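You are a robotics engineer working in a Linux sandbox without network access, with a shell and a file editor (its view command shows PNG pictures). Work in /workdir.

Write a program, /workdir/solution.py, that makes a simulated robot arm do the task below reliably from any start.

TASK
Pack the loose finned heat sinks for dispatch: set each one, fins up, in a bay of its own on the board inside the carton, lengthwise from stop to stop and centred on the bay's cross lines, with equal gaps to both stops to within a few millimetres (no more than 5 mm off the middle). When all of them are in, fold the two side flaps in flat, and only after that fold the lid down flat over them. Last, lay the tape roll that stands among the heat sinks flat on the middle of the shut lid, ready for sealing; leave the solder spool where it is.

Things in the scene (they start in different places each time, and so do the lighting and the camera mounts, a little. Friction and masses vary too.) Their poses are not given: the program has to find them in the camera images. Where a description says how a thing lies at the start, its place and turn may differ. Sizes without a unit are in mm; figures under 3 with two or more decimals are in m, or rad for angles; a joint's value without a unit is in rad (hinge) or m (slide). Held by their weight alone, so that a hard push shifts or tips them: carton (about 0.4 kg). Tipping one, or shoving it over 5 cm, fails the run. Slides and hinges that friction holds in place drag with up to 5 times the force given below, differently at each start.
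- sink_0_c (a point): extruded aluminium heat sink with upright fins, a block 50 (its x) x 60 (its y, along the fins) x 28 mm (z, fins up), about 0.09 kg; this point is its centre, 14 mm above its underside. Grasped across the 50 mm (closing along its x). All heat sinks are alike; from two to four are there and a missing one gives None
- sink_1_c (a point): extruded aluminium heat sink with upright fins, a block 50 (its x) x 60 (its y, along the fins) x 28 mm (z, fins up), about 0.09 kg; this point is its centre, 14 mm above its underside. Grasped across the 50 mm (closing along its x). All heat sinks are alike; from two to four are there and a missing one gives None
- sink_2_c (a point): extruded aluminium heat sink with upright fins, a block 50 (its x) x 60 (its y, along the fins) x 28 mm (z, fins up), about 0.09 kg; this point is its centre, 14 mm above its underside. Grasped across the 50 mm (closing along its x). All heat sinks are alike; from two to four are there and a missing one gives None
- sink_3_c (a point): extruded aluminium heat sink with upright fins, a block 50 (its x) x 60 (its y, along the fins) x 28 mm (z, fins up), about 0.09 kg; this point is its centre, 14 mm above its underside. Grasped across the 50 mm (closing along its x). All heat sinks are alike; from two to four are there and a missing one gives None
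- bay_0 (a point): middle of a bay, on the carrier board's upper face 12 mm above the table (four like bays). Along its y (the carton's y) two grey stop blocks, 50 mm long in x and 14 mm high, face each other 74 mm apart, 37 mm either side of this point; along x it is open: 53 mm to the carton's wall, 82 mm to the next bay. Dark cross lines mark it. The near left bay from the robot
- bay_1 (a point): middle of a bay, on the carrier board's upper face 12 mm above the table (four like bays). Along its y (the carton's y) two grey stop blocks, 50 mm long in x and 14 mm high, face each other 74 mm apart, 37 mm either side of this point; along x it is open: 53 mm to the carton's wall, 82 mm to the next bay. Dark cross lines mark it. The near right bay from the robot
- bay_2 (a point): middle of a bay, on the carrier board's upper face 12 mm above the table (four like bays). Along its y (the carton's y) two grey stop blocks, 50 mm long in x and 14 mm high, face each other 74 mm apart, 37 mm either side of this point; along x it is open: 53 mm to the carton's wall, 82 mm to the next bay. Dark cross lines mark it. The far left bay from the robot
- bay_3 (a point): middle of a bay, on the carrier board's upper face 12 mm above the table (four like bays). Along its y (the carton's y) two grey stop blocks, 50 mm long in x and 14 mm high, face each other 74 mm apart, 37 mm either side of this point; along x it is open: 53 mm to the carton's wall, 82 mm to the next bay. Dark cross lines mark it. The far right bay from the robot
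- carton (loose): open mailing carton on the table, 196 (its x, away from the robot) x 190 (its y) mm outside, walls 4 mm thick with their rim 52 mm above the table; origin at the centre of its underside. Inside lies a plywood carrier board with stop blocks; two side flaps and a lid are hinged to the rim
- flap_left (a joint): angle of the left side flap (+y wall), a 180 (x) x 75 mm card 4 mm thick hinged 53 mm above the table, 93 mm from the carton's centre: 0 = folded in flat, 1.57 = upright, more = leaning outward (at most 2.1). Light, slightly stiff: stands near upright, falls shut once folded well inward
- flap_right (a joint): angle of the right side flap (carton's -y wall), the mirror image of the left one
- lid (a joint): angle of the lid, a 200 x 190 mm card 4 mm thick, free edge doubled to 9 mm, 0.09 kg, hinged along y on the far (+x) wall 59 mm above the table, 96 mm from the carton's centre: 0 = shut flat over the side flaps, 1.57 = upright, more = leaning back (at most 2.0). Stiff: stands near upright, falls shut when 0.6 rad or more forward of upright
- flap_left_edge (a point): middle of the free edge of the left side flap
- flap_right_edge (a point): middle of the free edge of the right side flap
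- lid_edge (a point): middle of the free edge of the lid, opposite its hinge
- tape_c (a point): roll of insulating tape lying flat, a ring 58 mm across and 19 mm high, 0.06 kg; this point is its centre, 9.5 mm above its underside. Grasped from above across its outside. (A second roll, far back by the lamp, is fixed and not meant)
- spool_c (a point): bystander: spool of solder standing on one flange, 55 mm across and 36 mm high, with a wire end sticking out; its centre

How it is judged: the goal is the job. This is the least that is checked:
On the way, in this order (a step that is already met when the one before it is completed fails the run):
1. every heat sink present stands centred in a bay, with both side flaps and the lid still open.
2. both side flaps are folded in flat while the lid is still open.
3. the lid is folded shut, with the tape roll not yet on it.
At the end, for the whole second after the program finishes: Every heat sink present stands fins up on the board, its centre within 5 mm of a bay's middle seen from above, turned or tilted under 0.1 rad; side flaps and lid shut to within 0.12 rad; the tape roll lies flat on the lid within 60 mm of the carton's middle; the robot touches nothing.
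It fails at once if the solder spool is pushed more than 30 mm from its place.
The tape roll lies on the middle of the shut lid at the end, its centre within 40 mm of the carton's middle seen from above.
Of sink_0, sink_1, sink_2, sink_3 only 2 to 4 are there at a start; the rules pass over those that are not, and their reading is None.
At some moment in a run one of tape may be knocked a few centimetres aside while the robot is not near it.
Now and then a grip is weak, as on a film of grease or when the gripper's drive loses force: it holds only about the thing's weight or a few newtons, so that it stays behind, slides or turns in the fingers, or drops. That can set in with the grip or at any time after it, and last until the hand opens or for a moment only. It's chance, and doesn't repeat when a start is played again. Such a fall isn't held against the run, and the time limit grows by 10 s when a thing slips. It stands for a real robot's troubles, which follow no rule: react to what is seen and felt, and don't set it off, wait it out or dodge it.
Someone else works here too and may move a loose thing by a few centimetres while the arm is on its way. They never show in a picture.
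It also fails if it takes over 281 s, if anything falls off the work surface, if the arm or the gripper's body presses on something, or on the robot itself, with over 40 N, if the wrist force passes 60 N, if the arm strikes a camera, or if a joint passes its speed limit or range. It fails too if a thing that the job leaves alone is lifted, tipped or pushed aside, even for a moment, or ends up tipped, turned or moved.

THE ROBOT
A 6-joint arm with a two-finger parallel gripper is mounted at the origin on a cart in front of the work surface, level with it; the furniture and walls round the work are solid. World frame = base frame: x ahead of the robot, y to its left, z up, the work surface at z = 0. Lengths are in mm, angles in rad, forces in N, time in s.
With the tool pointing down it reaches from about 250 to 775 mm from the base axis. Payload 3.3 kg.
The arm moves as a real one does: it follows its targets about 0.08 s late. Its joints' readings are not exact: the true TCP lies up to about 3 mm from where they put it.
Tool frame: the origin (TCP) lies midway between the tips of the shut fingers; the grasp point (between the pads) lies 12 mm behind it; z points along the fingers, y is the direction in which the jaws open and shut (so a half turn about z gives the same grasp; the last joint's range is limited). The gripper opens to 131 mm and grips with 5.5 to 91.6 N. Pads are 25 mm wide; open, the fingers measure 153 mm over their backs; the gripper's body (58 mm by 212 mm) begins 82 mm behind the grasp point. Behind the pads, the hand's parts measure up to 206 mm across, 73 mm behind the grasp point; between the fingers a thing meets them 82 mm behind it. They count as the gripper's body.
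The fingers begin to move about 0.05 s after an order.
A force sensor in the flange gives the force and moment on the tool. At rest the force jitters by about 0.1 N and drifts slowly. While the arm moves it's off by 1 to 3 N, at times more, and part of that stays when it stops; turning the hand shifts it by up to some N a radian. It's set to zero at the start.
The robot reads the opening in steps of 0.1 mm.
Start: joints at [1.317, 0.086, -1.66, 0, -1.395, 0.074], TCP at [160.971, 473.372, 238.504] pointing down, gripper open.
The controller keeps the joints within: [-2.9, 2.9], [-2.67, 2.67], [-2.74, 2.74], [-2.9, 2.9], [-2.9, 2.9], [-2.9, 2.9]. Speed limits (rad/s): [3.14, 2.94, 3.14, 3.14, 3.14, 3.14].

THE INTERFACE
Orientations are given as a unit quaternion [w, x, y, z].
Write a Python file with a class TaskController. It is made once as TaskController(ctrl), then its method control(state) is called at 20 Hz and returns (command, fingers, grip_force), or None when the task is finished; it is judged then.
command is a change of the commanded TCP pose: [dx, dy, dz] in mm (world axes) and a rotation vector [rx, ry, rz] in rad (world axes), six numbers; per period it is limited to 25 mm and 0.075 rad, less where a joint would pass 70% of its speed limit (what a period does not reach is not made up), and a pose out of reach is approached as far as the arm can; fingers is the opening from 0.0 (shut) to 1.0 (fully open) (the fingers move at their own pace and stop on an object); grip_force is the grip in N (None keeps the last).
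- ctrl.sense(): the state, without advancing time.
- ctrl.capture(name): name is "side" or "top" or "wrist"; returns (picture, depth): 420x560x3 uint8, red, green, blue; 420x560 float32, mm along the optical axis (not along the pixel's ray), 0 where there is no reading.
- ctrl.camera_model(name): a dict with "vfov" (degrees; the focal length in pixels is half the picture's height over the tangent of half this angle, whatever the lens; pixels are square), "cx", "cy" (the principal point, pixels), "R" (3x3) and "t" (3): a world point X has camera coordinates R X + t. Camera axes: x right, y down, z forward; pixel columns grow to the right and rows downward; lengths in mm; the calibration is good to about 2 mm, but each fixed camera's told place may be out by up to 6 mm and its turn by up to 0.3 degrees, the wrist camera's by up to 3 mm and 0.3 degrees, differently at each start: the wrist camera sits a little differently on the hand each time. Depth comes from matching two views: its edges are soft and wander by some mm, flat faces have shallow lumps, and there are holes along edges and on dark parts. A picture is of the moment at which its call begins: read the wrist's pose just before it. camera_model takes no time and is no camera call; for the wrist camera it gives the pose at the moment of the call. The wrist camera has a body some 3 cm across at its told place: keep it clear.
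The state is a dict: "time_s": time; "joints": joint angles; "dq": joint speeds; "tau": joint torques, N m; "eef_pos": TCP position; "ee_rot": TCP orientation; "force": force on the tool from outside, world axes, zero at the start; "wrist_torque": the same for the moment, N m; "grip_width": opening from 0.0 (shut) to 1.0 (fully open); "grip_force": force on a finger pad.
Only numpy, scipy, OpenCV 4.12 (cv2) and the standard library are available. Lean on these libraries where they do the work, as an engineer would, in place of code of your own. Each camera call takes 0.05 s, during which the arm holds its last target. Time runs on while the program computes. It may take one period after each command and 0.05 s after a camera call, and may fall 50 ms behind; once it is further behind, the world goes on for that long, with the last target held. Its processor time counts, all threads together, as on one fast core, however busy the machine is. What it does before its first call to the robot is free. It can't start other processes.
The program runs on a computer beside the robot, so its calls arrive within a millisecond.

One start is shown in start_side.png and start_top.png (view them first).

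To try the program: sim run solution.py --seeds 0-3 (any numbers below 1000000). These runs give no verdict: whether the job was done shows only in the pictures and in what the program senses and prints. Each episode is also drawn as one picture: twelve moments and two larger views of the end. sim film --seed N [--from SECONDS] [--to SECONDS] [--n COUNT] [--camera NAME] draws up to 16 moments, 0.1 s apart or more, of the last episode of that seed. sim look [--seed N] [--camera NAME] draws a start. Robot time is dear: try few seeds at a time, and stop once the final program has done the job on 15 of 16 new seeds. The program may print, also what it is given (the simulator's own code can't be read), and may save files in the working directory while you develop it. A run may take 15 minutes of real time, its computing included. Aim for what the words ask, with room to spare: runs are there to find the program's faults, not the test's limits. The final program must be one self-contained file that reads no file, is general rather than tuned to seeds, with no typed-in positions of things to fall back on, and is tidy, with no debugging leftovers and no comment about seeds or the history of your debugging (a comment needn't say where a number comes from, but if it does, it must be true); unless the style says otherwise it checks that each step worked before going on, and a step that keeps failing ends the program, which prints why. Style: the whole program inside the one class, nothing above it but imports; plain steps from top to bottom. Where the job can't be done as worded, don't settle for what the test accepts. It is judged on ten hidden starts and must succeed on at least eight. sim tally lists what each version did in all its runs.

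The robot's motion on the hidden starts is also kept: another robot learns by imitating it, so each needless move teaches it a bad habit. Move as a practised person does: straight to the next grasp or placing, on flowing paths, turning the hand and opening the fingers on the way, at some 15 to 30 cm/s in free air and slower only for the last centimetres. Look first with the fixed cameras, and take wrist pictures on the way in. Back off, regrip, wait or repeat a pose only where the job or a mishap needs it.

View /workdir/start_side.png

View /workdir/start_top.png

```bash
cd /workdir; ls -la; sim --help; sim run --help; sim look --help; sim film --help; nproc; python3 -c "import matplotlib; print('mpl')"
```

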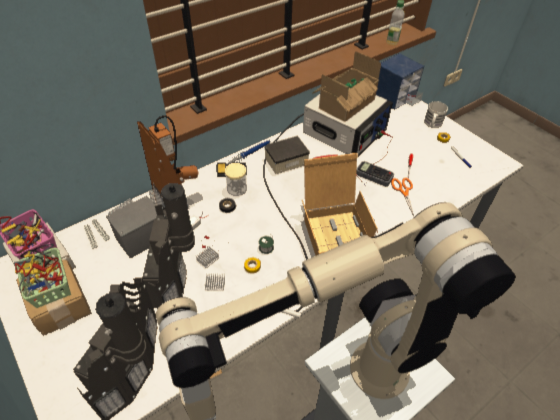

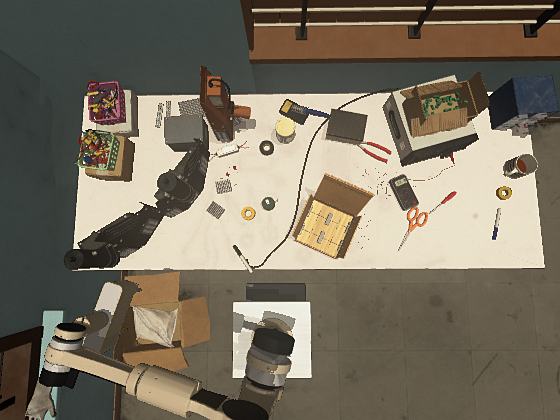

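```text
total 644
drwxr-xr-x  3 agent agent   4096 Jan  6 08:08 .
drwxr-xr-x 23 root  root    4096 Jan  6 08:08 ..
drwxr-xr-x  2 agent agent   4096 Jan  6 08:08 pics
-rw-r--r--  1 agent agent 305359 Jan  1  1970 start_side.png
-rw-r--r--  1 agent agent 338367 Jan  1  1970 start_top.png
usage: sim [-h] {run,look,film,tally} ...

positional arguments:
  {run,look,film,tally}

options:
  -h, --help            show this help message and exit
usage: sim run [-h] [--seeds SEEDS] [--film] program

positional arguments:
  program

options:
  -h, --help     show this help message and exit
  --seeds SEEDS
  --film
usage: sim look [-h] [--seed SEED] [--camera CAMERA]

options:
  -h, --help       show this help message and exit
  --seed SEED
  --camera CAMERA
usage: sim film [-h] [--seed SEED] [--from START] [--to STOP] [--n N]
                [--camera CAMERA]

options:
  -h, --help       show this help message and exit
  --seed SEED
  --from START
  --to STOP
  --n N
  --camera CAMERA
4
Traceback (most recent call last):
  File "<string>", line 1, in <module>
    import matplotlib; print('mpl')
    ^^^^^^^^^^^^^^^^^
ModuleNotFoundError: No module named 'matplotlib'
```

```bash
cd /workdir; mkdir -p data; cat > cap.py <<'E'
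import numpy as np, pickle, os, time
class TaskController:
    def __init__(s, ctrl):
        s.c=ctrl
    def control(s, st):
        d={'state':st}
        for n in ('top','side','wrist'):
            m=s.c.camera_model(n); p,z=s.c.capture(n); d[n]=(p,z,m)
        k=len(os.listdir('data'))
        pickle.dump(d,open('data/s%02d.pkl'%k,'wb'))
        print(k,st if k==0 else '', [d[n][2] for n in ('top','side','wrist')] if k<2 else '')
        return None
E
sim run cap.py --seeds 0-7; ls pics data; python3 -c "import cv2,scipy,numpy,sys;print(cv2.__version__,scipy.__version__,numpy.__version__,sys.version)"
```

```text
seed 0: ran (1.45 s)
  peaks (forces smoothed over 0.04 s; joint_speed as a share of its limit): {'wrist_N': 0.02, 'joint_speed': 0.0}
  printed:
    0 {'time_s': 0.0, 'joints': array([ 1.31698767e+00,  8.64901003e-02, -1.66076595e+00,  1.18055210e-04,
           -1.39520084e+00,  7.39682392e-02]), 'dq': array([ 0.00130481, -0.00095203, -0.00267433, -0.00051553, -0.00335923,
           -0.00021356]), 'tau': array([ 5.98815538e-03, -2.85880147e+01,  2.30512975e+01, -9.82058376e-01,
            4.39679151e-03,  2.75791978e-03]), 'eef_pos': array([160.88280218, 473.16884165, 238.08736508]), 'ee_rot': array([ 2.32264961e-04,  8.13006274e-01,  5.82254763e-01, -3.68997896e-04]), 'force': array([0., 0., 0.]), 'wrist_torque': array([-6.27189659e-05, -8.82475888e-04,  5.33818842e-04]), 'grip_force': 0.0, 'grip_width': 0.9998932764140877} [{'vfov': 62.08031837788037, 'cx': 279.5374206013638, 'cy': 206.38257464909788, 'R': array([[ 0.00262903, -0.99999438,  0.00208118],
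           [-0.98932865, -0.00290416, -0.14567221],
           [ 0.14567744, -0.00167599, -0.98933072]]), 't': array([ -22.86878697,  565.91860681, 1398.29922323])}, {'vfov': 49.19575061970329, 'cx': 281.4887472201165, 'cy': 211.835640993137, 'R': array([[-0.64347732, -0.76537662, -0.01164325],
           [-0.55940112,  0.48058082, -0.67536099],
           [ 0.52250103, -0.42806623, -0.7373954 ]]), 't': array([ 302.69268338,  428.15648324, 1332.70442001])}, {'vfov': 61.35266183287781, 'cx': 283.1146827780973, 'cy': 207.60379647949253, 'R': array([[ 9.46810801e-01, -3.21790724e-01,  1.94224054e-04],
           [-3.10965865e-01, -9.14805051e-01,  2.57743962e-01],
           [-8.27619389e-02, -2.44095164e-01, -9.66213233e-01]]), 't': array([ 14.29840053, 448.58496298, 556.42318412])}]
seed 1: ran (1.45 s)
  peaks (forces smoothed over 0.04 s; joint_speed as a share of its limit): {'wrist_N': 0.02, 'joint_speed': 0.0}
  printed:
    3  
seed 2: ran (1.45 s)
  peaks (forces smoothed over 0.04 s; joint_speed as a share of its limit): {'wrist_N': 0.02, 'joint_speed': 0.0}
  printed:
    1  [{'vfov': 62.08031837788037, 'cx': 279.5374206013638, 'cy': 206.38257464909788, 'R': array([[-0.02918321, -0.99954963, -0.00699115],
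           [-0.98947586,  0.02987934, -0.14157945],
           [ 0.14172457,  0.00278583, -0.98990221]]), 't': array([ -16.67244682,  550.78229634, 1426.79640482])}, {'vfov': 49.19575061970329, 'cx': 281.4887472201165, 'cy': 211.835640993137, 'R': array([[-0.63084329, -0.77566613, -0.01946269],
           [-0.56888079,  0.47943308, -0.66822044],
           [ 0.52764702, -0.41047043, -0.74370871]]), 't': array([ 336.71749565,  442.39206586, 1333.230864  ])}, {'vfov': 61.35266183287781, 'cx': 283.1146827780973, 'cy': 207.60379647949253, 'R': array([[ 9.46810801e-01, -3.21790724e-01,  1.94224054e-04],
           [-3.10965865e-01, -9.14805051e-01,  2.57743962e-01],
           [-8.27619389e-02, -2.44095164e-01, -9.66213233e-01]]), 't': array([ 14.29441234, 448.58988772, 556.41891057])}]
seed 3: ran (1.59 s, 0.14 s of it while the program computed)
  peaks (forces smoothed over 0.04 s; joint_speed as a share of its limit): {'wrist_N': 0.02, 'joint_speed': 0.0}
  printed:
    2  
seed 4: ran (1.45 s)
  peaks (forces smoothed over 0.04 s; joint_speed as a share of its limit): {'wrist_N': 0.02, 'joint_speed': 0.0}
  printed:
    5  
seed 5: ran (1.45 s)
  peaks (forces smoothed over 0.04 s; joint_speed as a share of its limit): {'wrist_N': 0.02, 'joint_speed': 0.0}
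  printed:
    6  
seed 6: ran (1.45 s)
  peaks (forces smoothed over 0.04 s; joint_speed as a share of its limit): {'wrist_N': 0.02, 'joint_speed': 0.0}
  printed:
    4  
seed 7: ran (1.45 s)
  peaks (forces smoothed over 0.04 s; joint_speed as a share of its limit): {'wrist_N': 0.02, 'joint_speed': 0.0}
  printed:
    7  
8 run
data:
s00.pkl
s01.pkl
s02.pkl
s03.pkl
s04.pkl
s05.pkl
s06.pkl
s07.pkl

pics:
4.12.0 1.16.1 2.3.5 3.13.15 (main, Aug  5 2026, 12:25:43) [GCC 15.3.0]
```

```bash
cd /workdir; cat > viz.py <<'E'
import numpy as np,cv2,pickle,sys
def cloud(z,m):
    f=210/np.tan(np.radians(m['vfov'])/2)
    v,u=np.mgrid[:420,:560]
    P=np.stack([(u-m['cx'])/f*z,(v-m['cy'])/f*z,z],-1)
    return (P-m['t'])@m['R']
def hcol(H,z,lo=-10,hi=120):
    c=cv2.applyColorMap(np.clip((H-lo)/(hi-lo)*255,0,255).astype(np.uint8),cv2.COLORMAP_TURBO); c[z==0]=0; return c
if __name__=='__main__':
    T=[];Hs=[]
    for k in range(8):
        d=pickle.load(open('data/s%02d.pkl'%k,'rb'))
        p,z,m=d['top']; W=cloud(z,m)
        T.append(cv2.resize(p[130:290,170:410,::-1],None,fx=3,fy=3,interpolation=cv2.INTER_CUBIC))
        Hs.append(cv2.resize(hcol(W[...,2],z)[130:290,170:410],None,fx=3,fy=3,interpolation=cv2.INTER_NEAREST))
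    for j in range(2):
        cv2.imwrite('pics/t%d.png'%j,np.vstack([np.hstack([T[i],Hs[i]]) for i in range(4*j,4*j+4)]))
    d=pickle.load(open('data/s00.pkl','rb'))
    cv2.imwrite('pics/a.png',np.vstack([np.hstack([d[n][0][...,::-1],hcol(cloud(d[n][1],d[n][2])[...,2],d[n][1])]) for n in ('top','side','wrist')]))
    for n in ('top','side','wrist'): print(-d[n][2]['R'].T@d[n][2]['t'])
E
python3 viz.py
```

View /workdir/pics/t0.png

View /workdir/pics/t1.png

View /workdir/pics/a.png

```text
[ 356.23896704  -18.88160093 1465.86658743]
[-262.0523474   596.39586266 1275.4146181 ]
[172.00739267 550.7890907  422.00060133]
```

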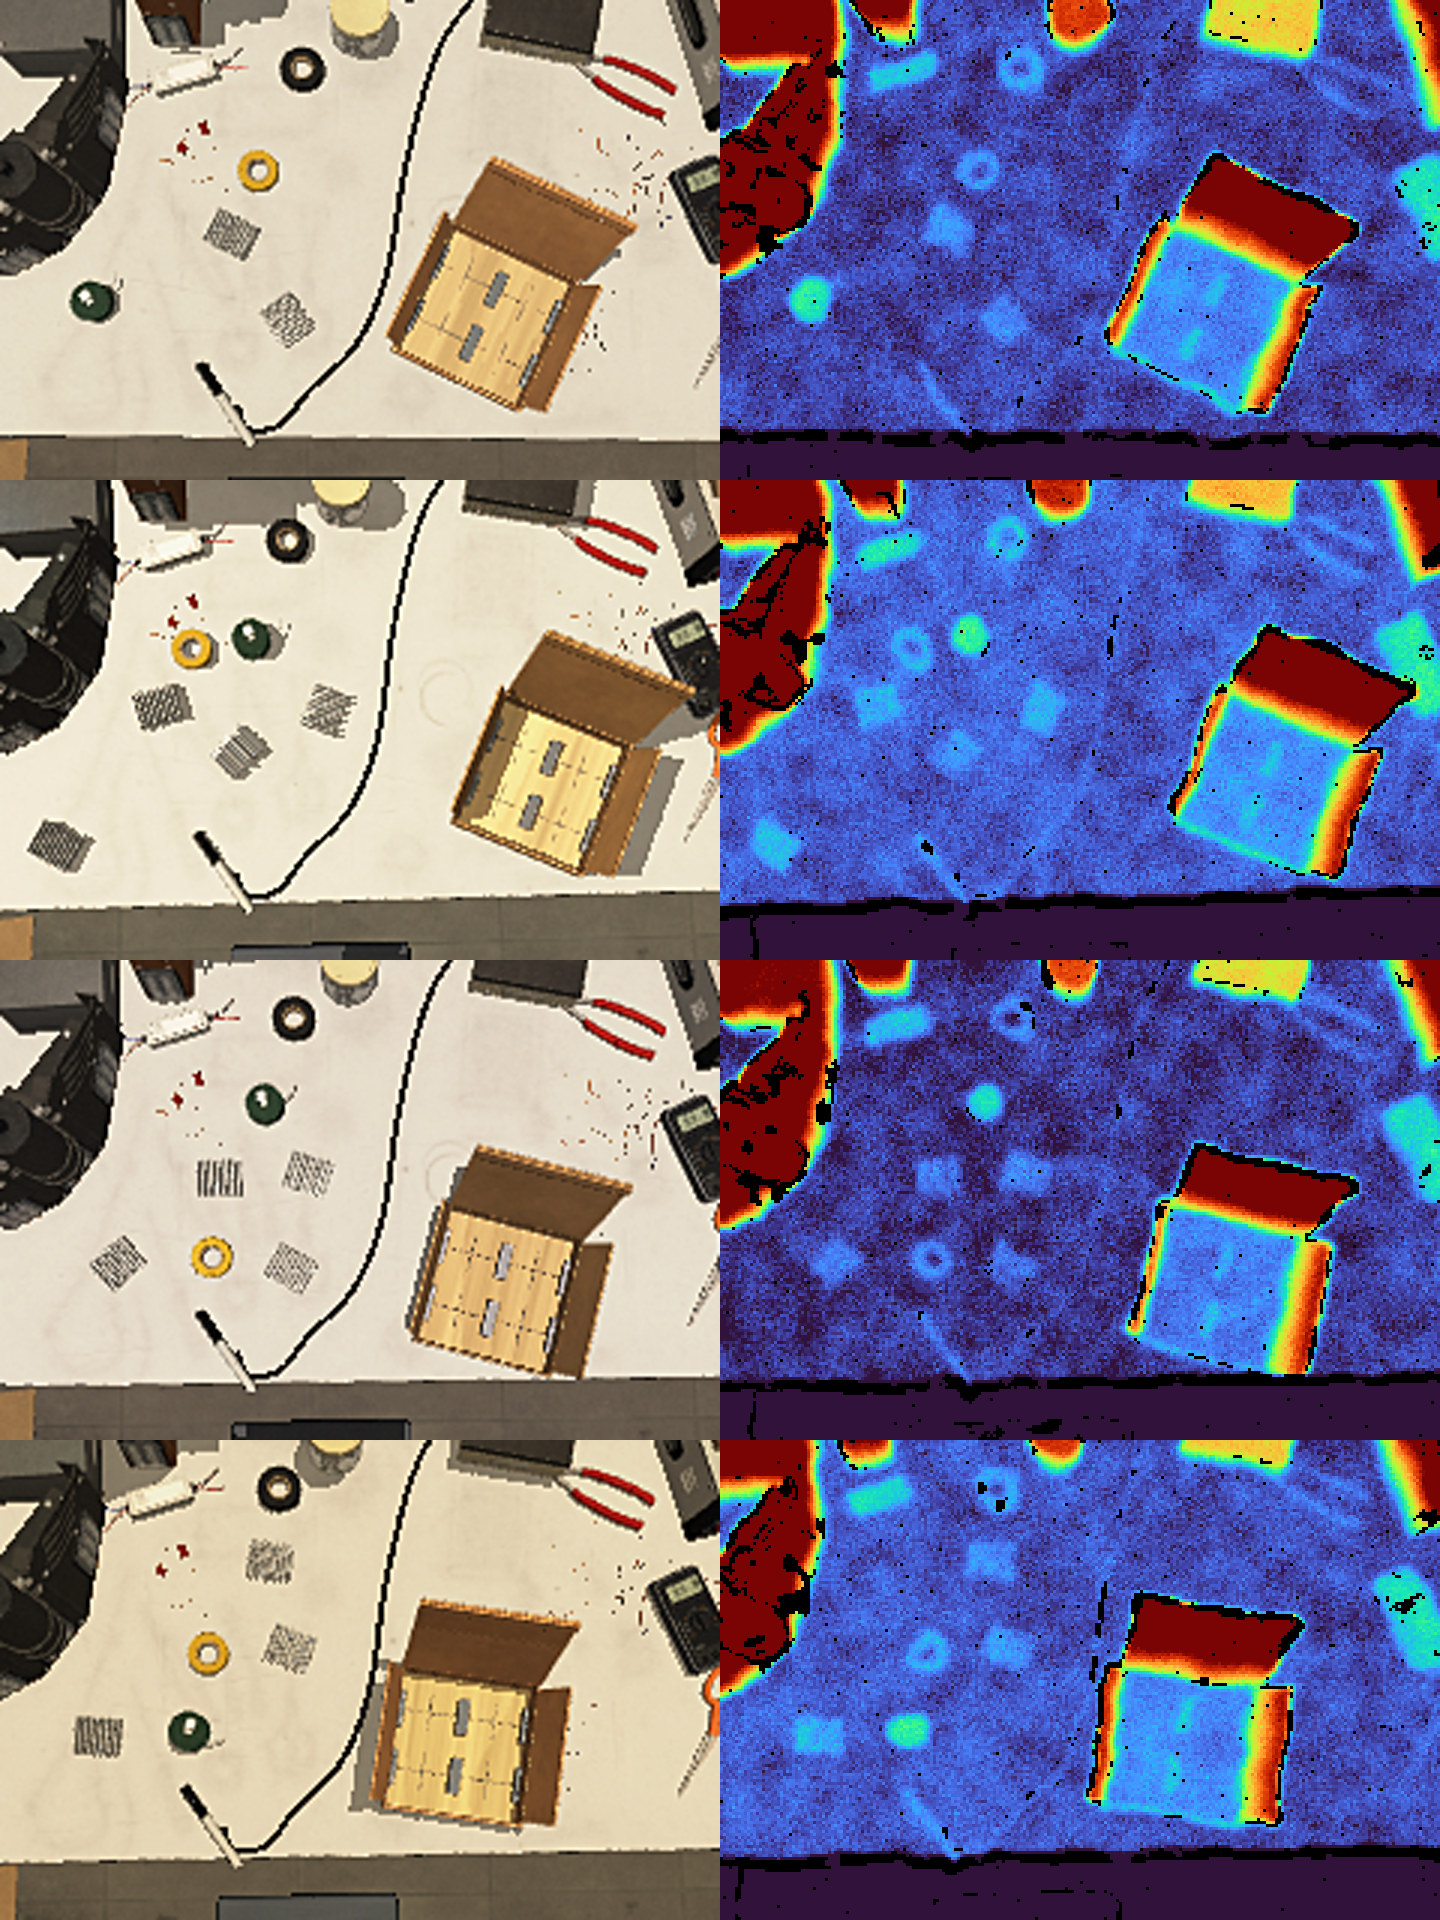

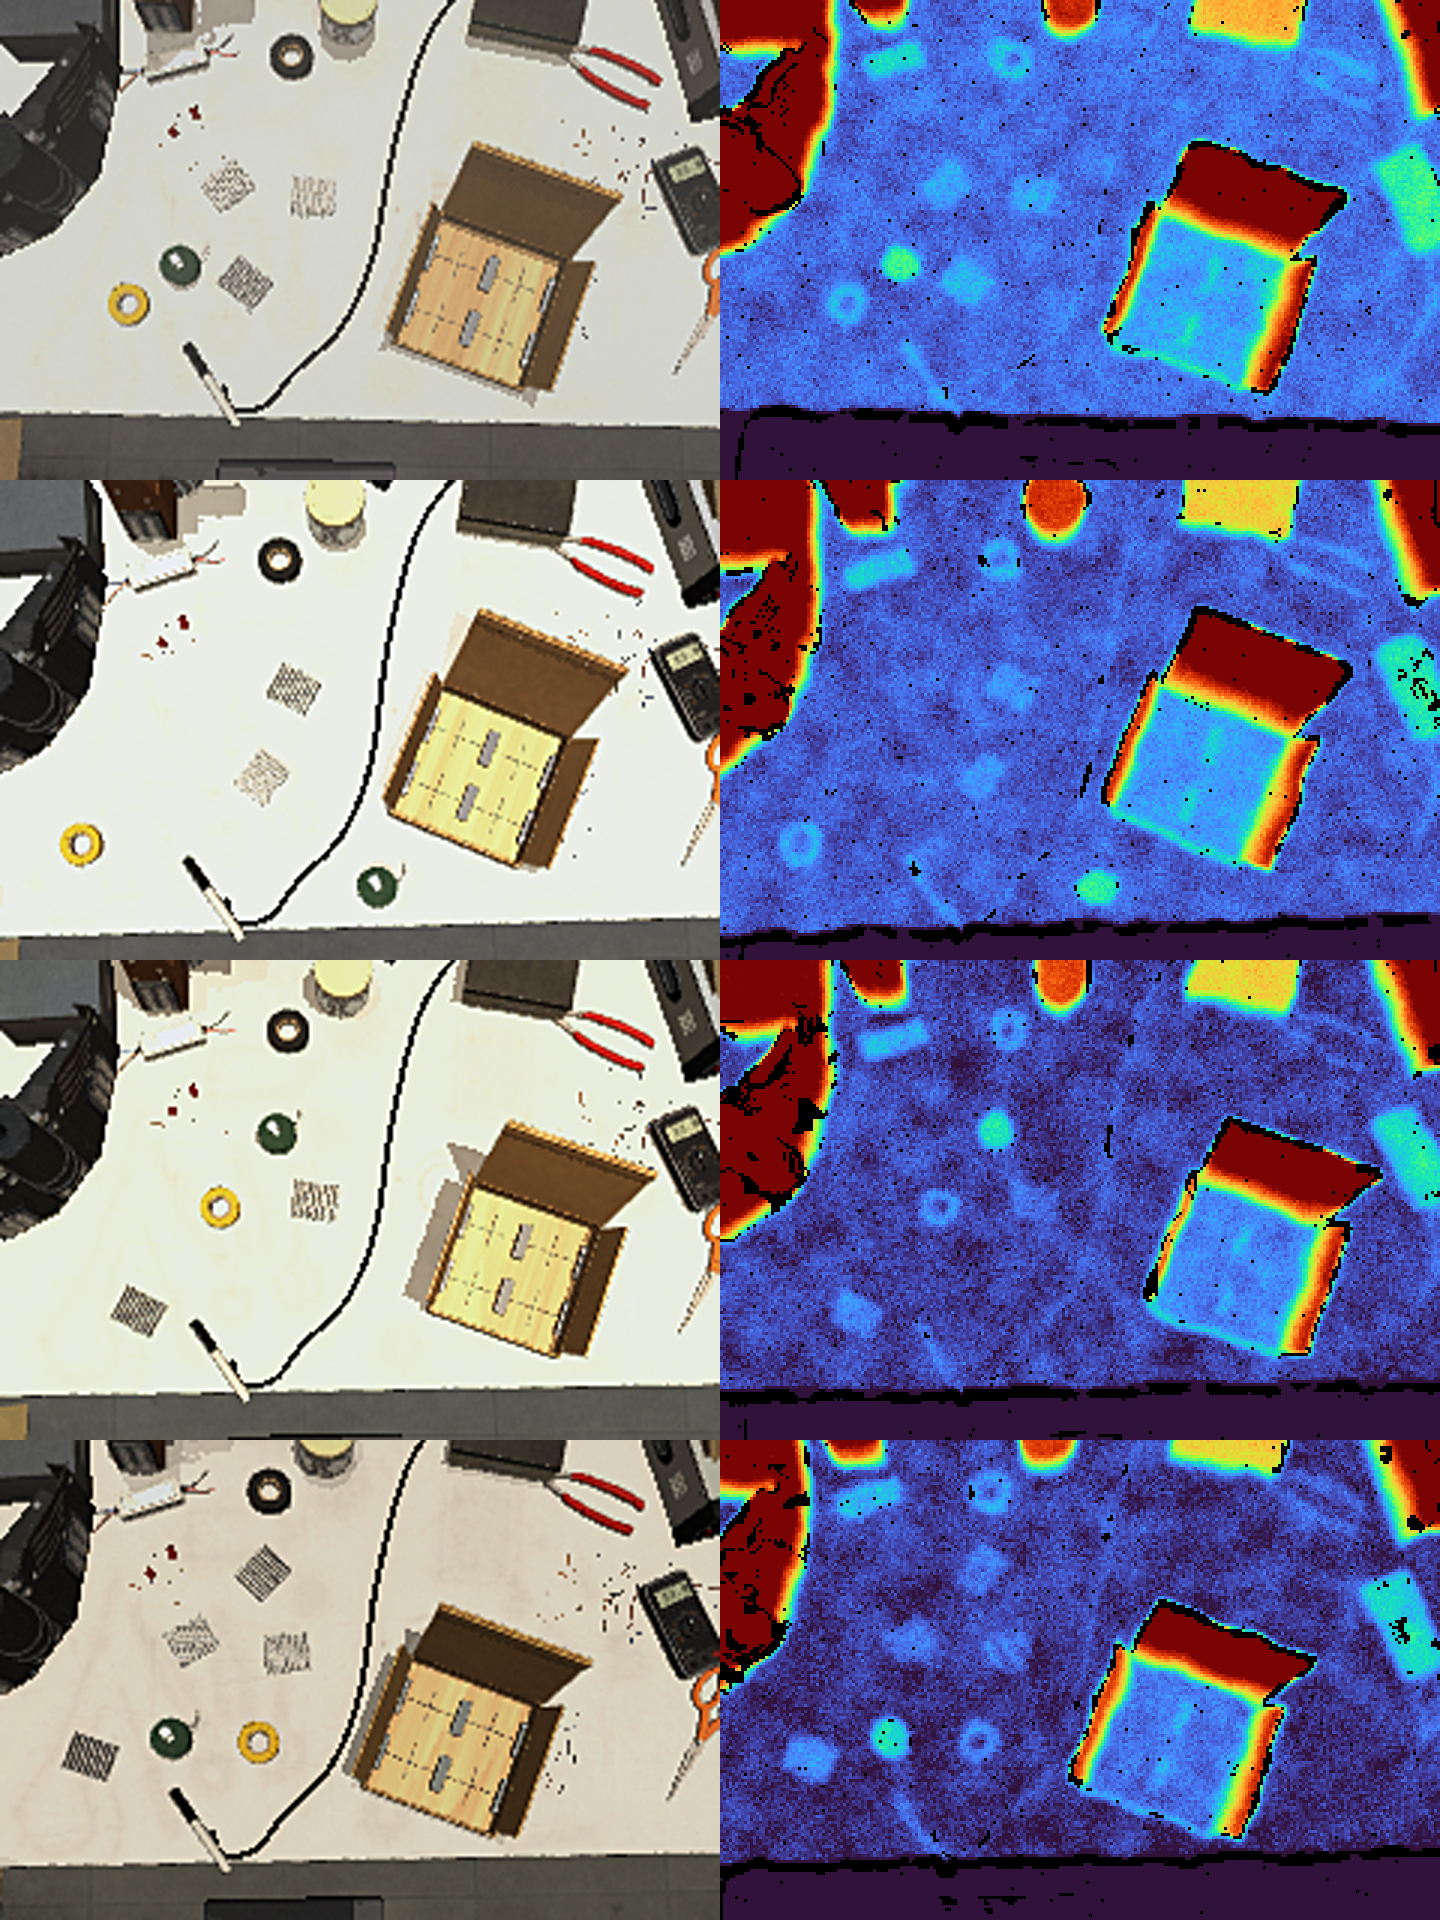

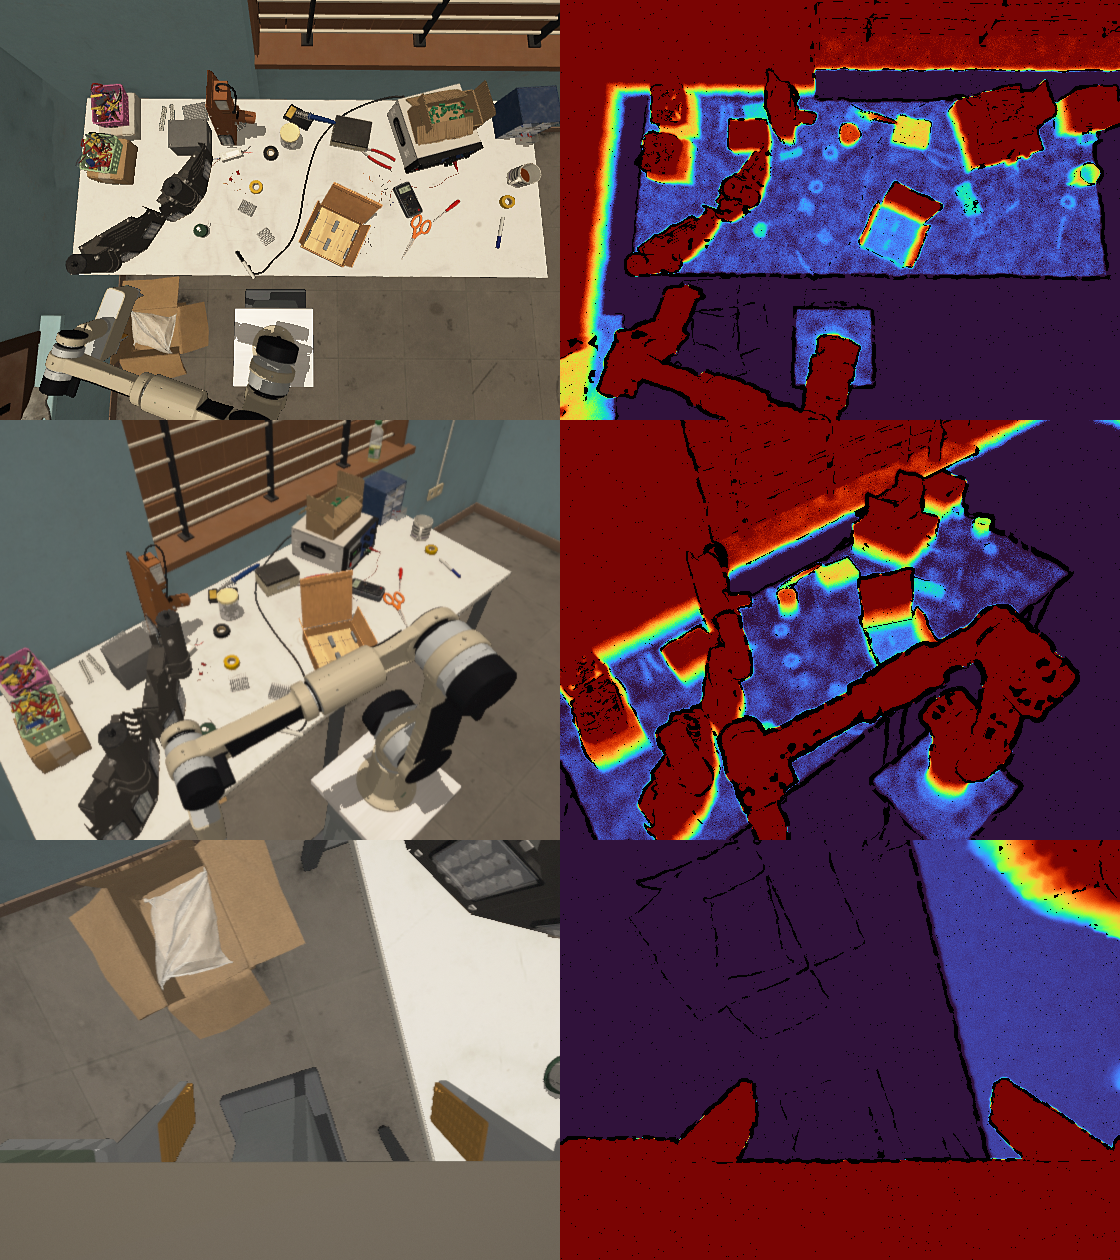

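```bash
cd /workdir; cat > ortho.py <<'E'
from viz import *
from scipy.optimize import least_squares
out=[]
for k in range(8):
    d=pickle.load(open('data/s%02d.pkl'%k,'rb'))
    p,z,m=d['top']; W=cloud(z,m)
    r,g,b=p.astype(float).transpose(2,0,1)
    br=(z>0)&(r>1.25*b)&(r>g)&(W[...,0]>250)&(W[...,0]<720)&(abs(W[...,1]+200)<260)
    L=W[br&(W[...,2]>140)&(W[...,2]<230)]
    L=L[np.linalg.norm(L[:,:2]-np.median(L[:,:2],0),axis=1)<130]
    c=L.mean(0); n=np.linalg.svd(L-c,full_matrices=False)[2][2]; n*=np.sign(n[0])
    yaw=np.arctan2(n[1],n[0]); lean=-np.arcsin(n[2])
    e=np.array([np.cos(yaw),np.sin(yaw)])
    cc=c[:2]-e*(96+(c[2]-59)*np.tan(lean))
    print(k,cc.round(),'yaw %.2f lid %.2f'%(yaw,lean+1.571))
    if k==0:
        H=np.full((200,400),-50.,np.float32); C=np.zeros((200,400,3),np.uint8)
        for n in('top','side'):
            p,z,m=d[n];W=cloud(z,m);ok=z>0
            i=((1000-W[ok][:,0])/5).astype(int);j=((1000-W[ok][:,1])/5).astype(int);g=(i>=0)&(i<200)&(j>=0)&(j<400)
            np.maximum.at(H,(i[g],j[g]),W[ok][g,2])
        im=cv2.resize(hcol(H,H+50,-10,400),None,fx=4,fy=4,interpolation=0)
        for v in range(0,1000,100): cv2.line(im,(0,int((1000-v)*.8)),(1600,int((1000-v)*.8)),(255,255,255));cv2.putText(im,str(v),(0,int((1000-v)*.8)),0,.5,(255,255,255))
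        for v in range(-1000,1000,100): cv2.line(im,(int((1000-v)*.8),0),(int((1000-v)*.8),800),(255,255,255));cv2.putText(im,str(v),(int((1000-v)*.8),15),0,.5,(255,255,255))
        cv2.imwrite('pics/a.png',im)
        p,z,m=d['top'];W=cloud(z,m)
        for u,v in((232,233),(288,320),(258,170),(480,315)): print(W[130+v//3,170+u//3])
E
python3 ortho.py
```

View /workdir/pics/a.png

```text
0 [ 450. -232.] yaw -0.47 lid 1.84
[566.6223423  115.18873893  16.59575522]
[445.6839353   34.65504863  11.35404795]
[660.74549384  79.89966505  -3.51726204]
[ 450.66699192 -232.00665644    9.94853942]
1 [ 442. -321.] yaw -0.43 lid 1.80
2 [ 400. -268.] yaw -0.25 lid 1.82
3 [ 423. -214.] yaw -0.15 lid 1.84
4 [ 446. -247.] yaw -0.36 lid 1.89
5 [ 472. -252.] yaw -0.40 lid 1.88
6 [ 445. -295.] yaw -0.35 lid 1.77
7 [ 437. -228.] yaw -0.36 lid 1.72
```

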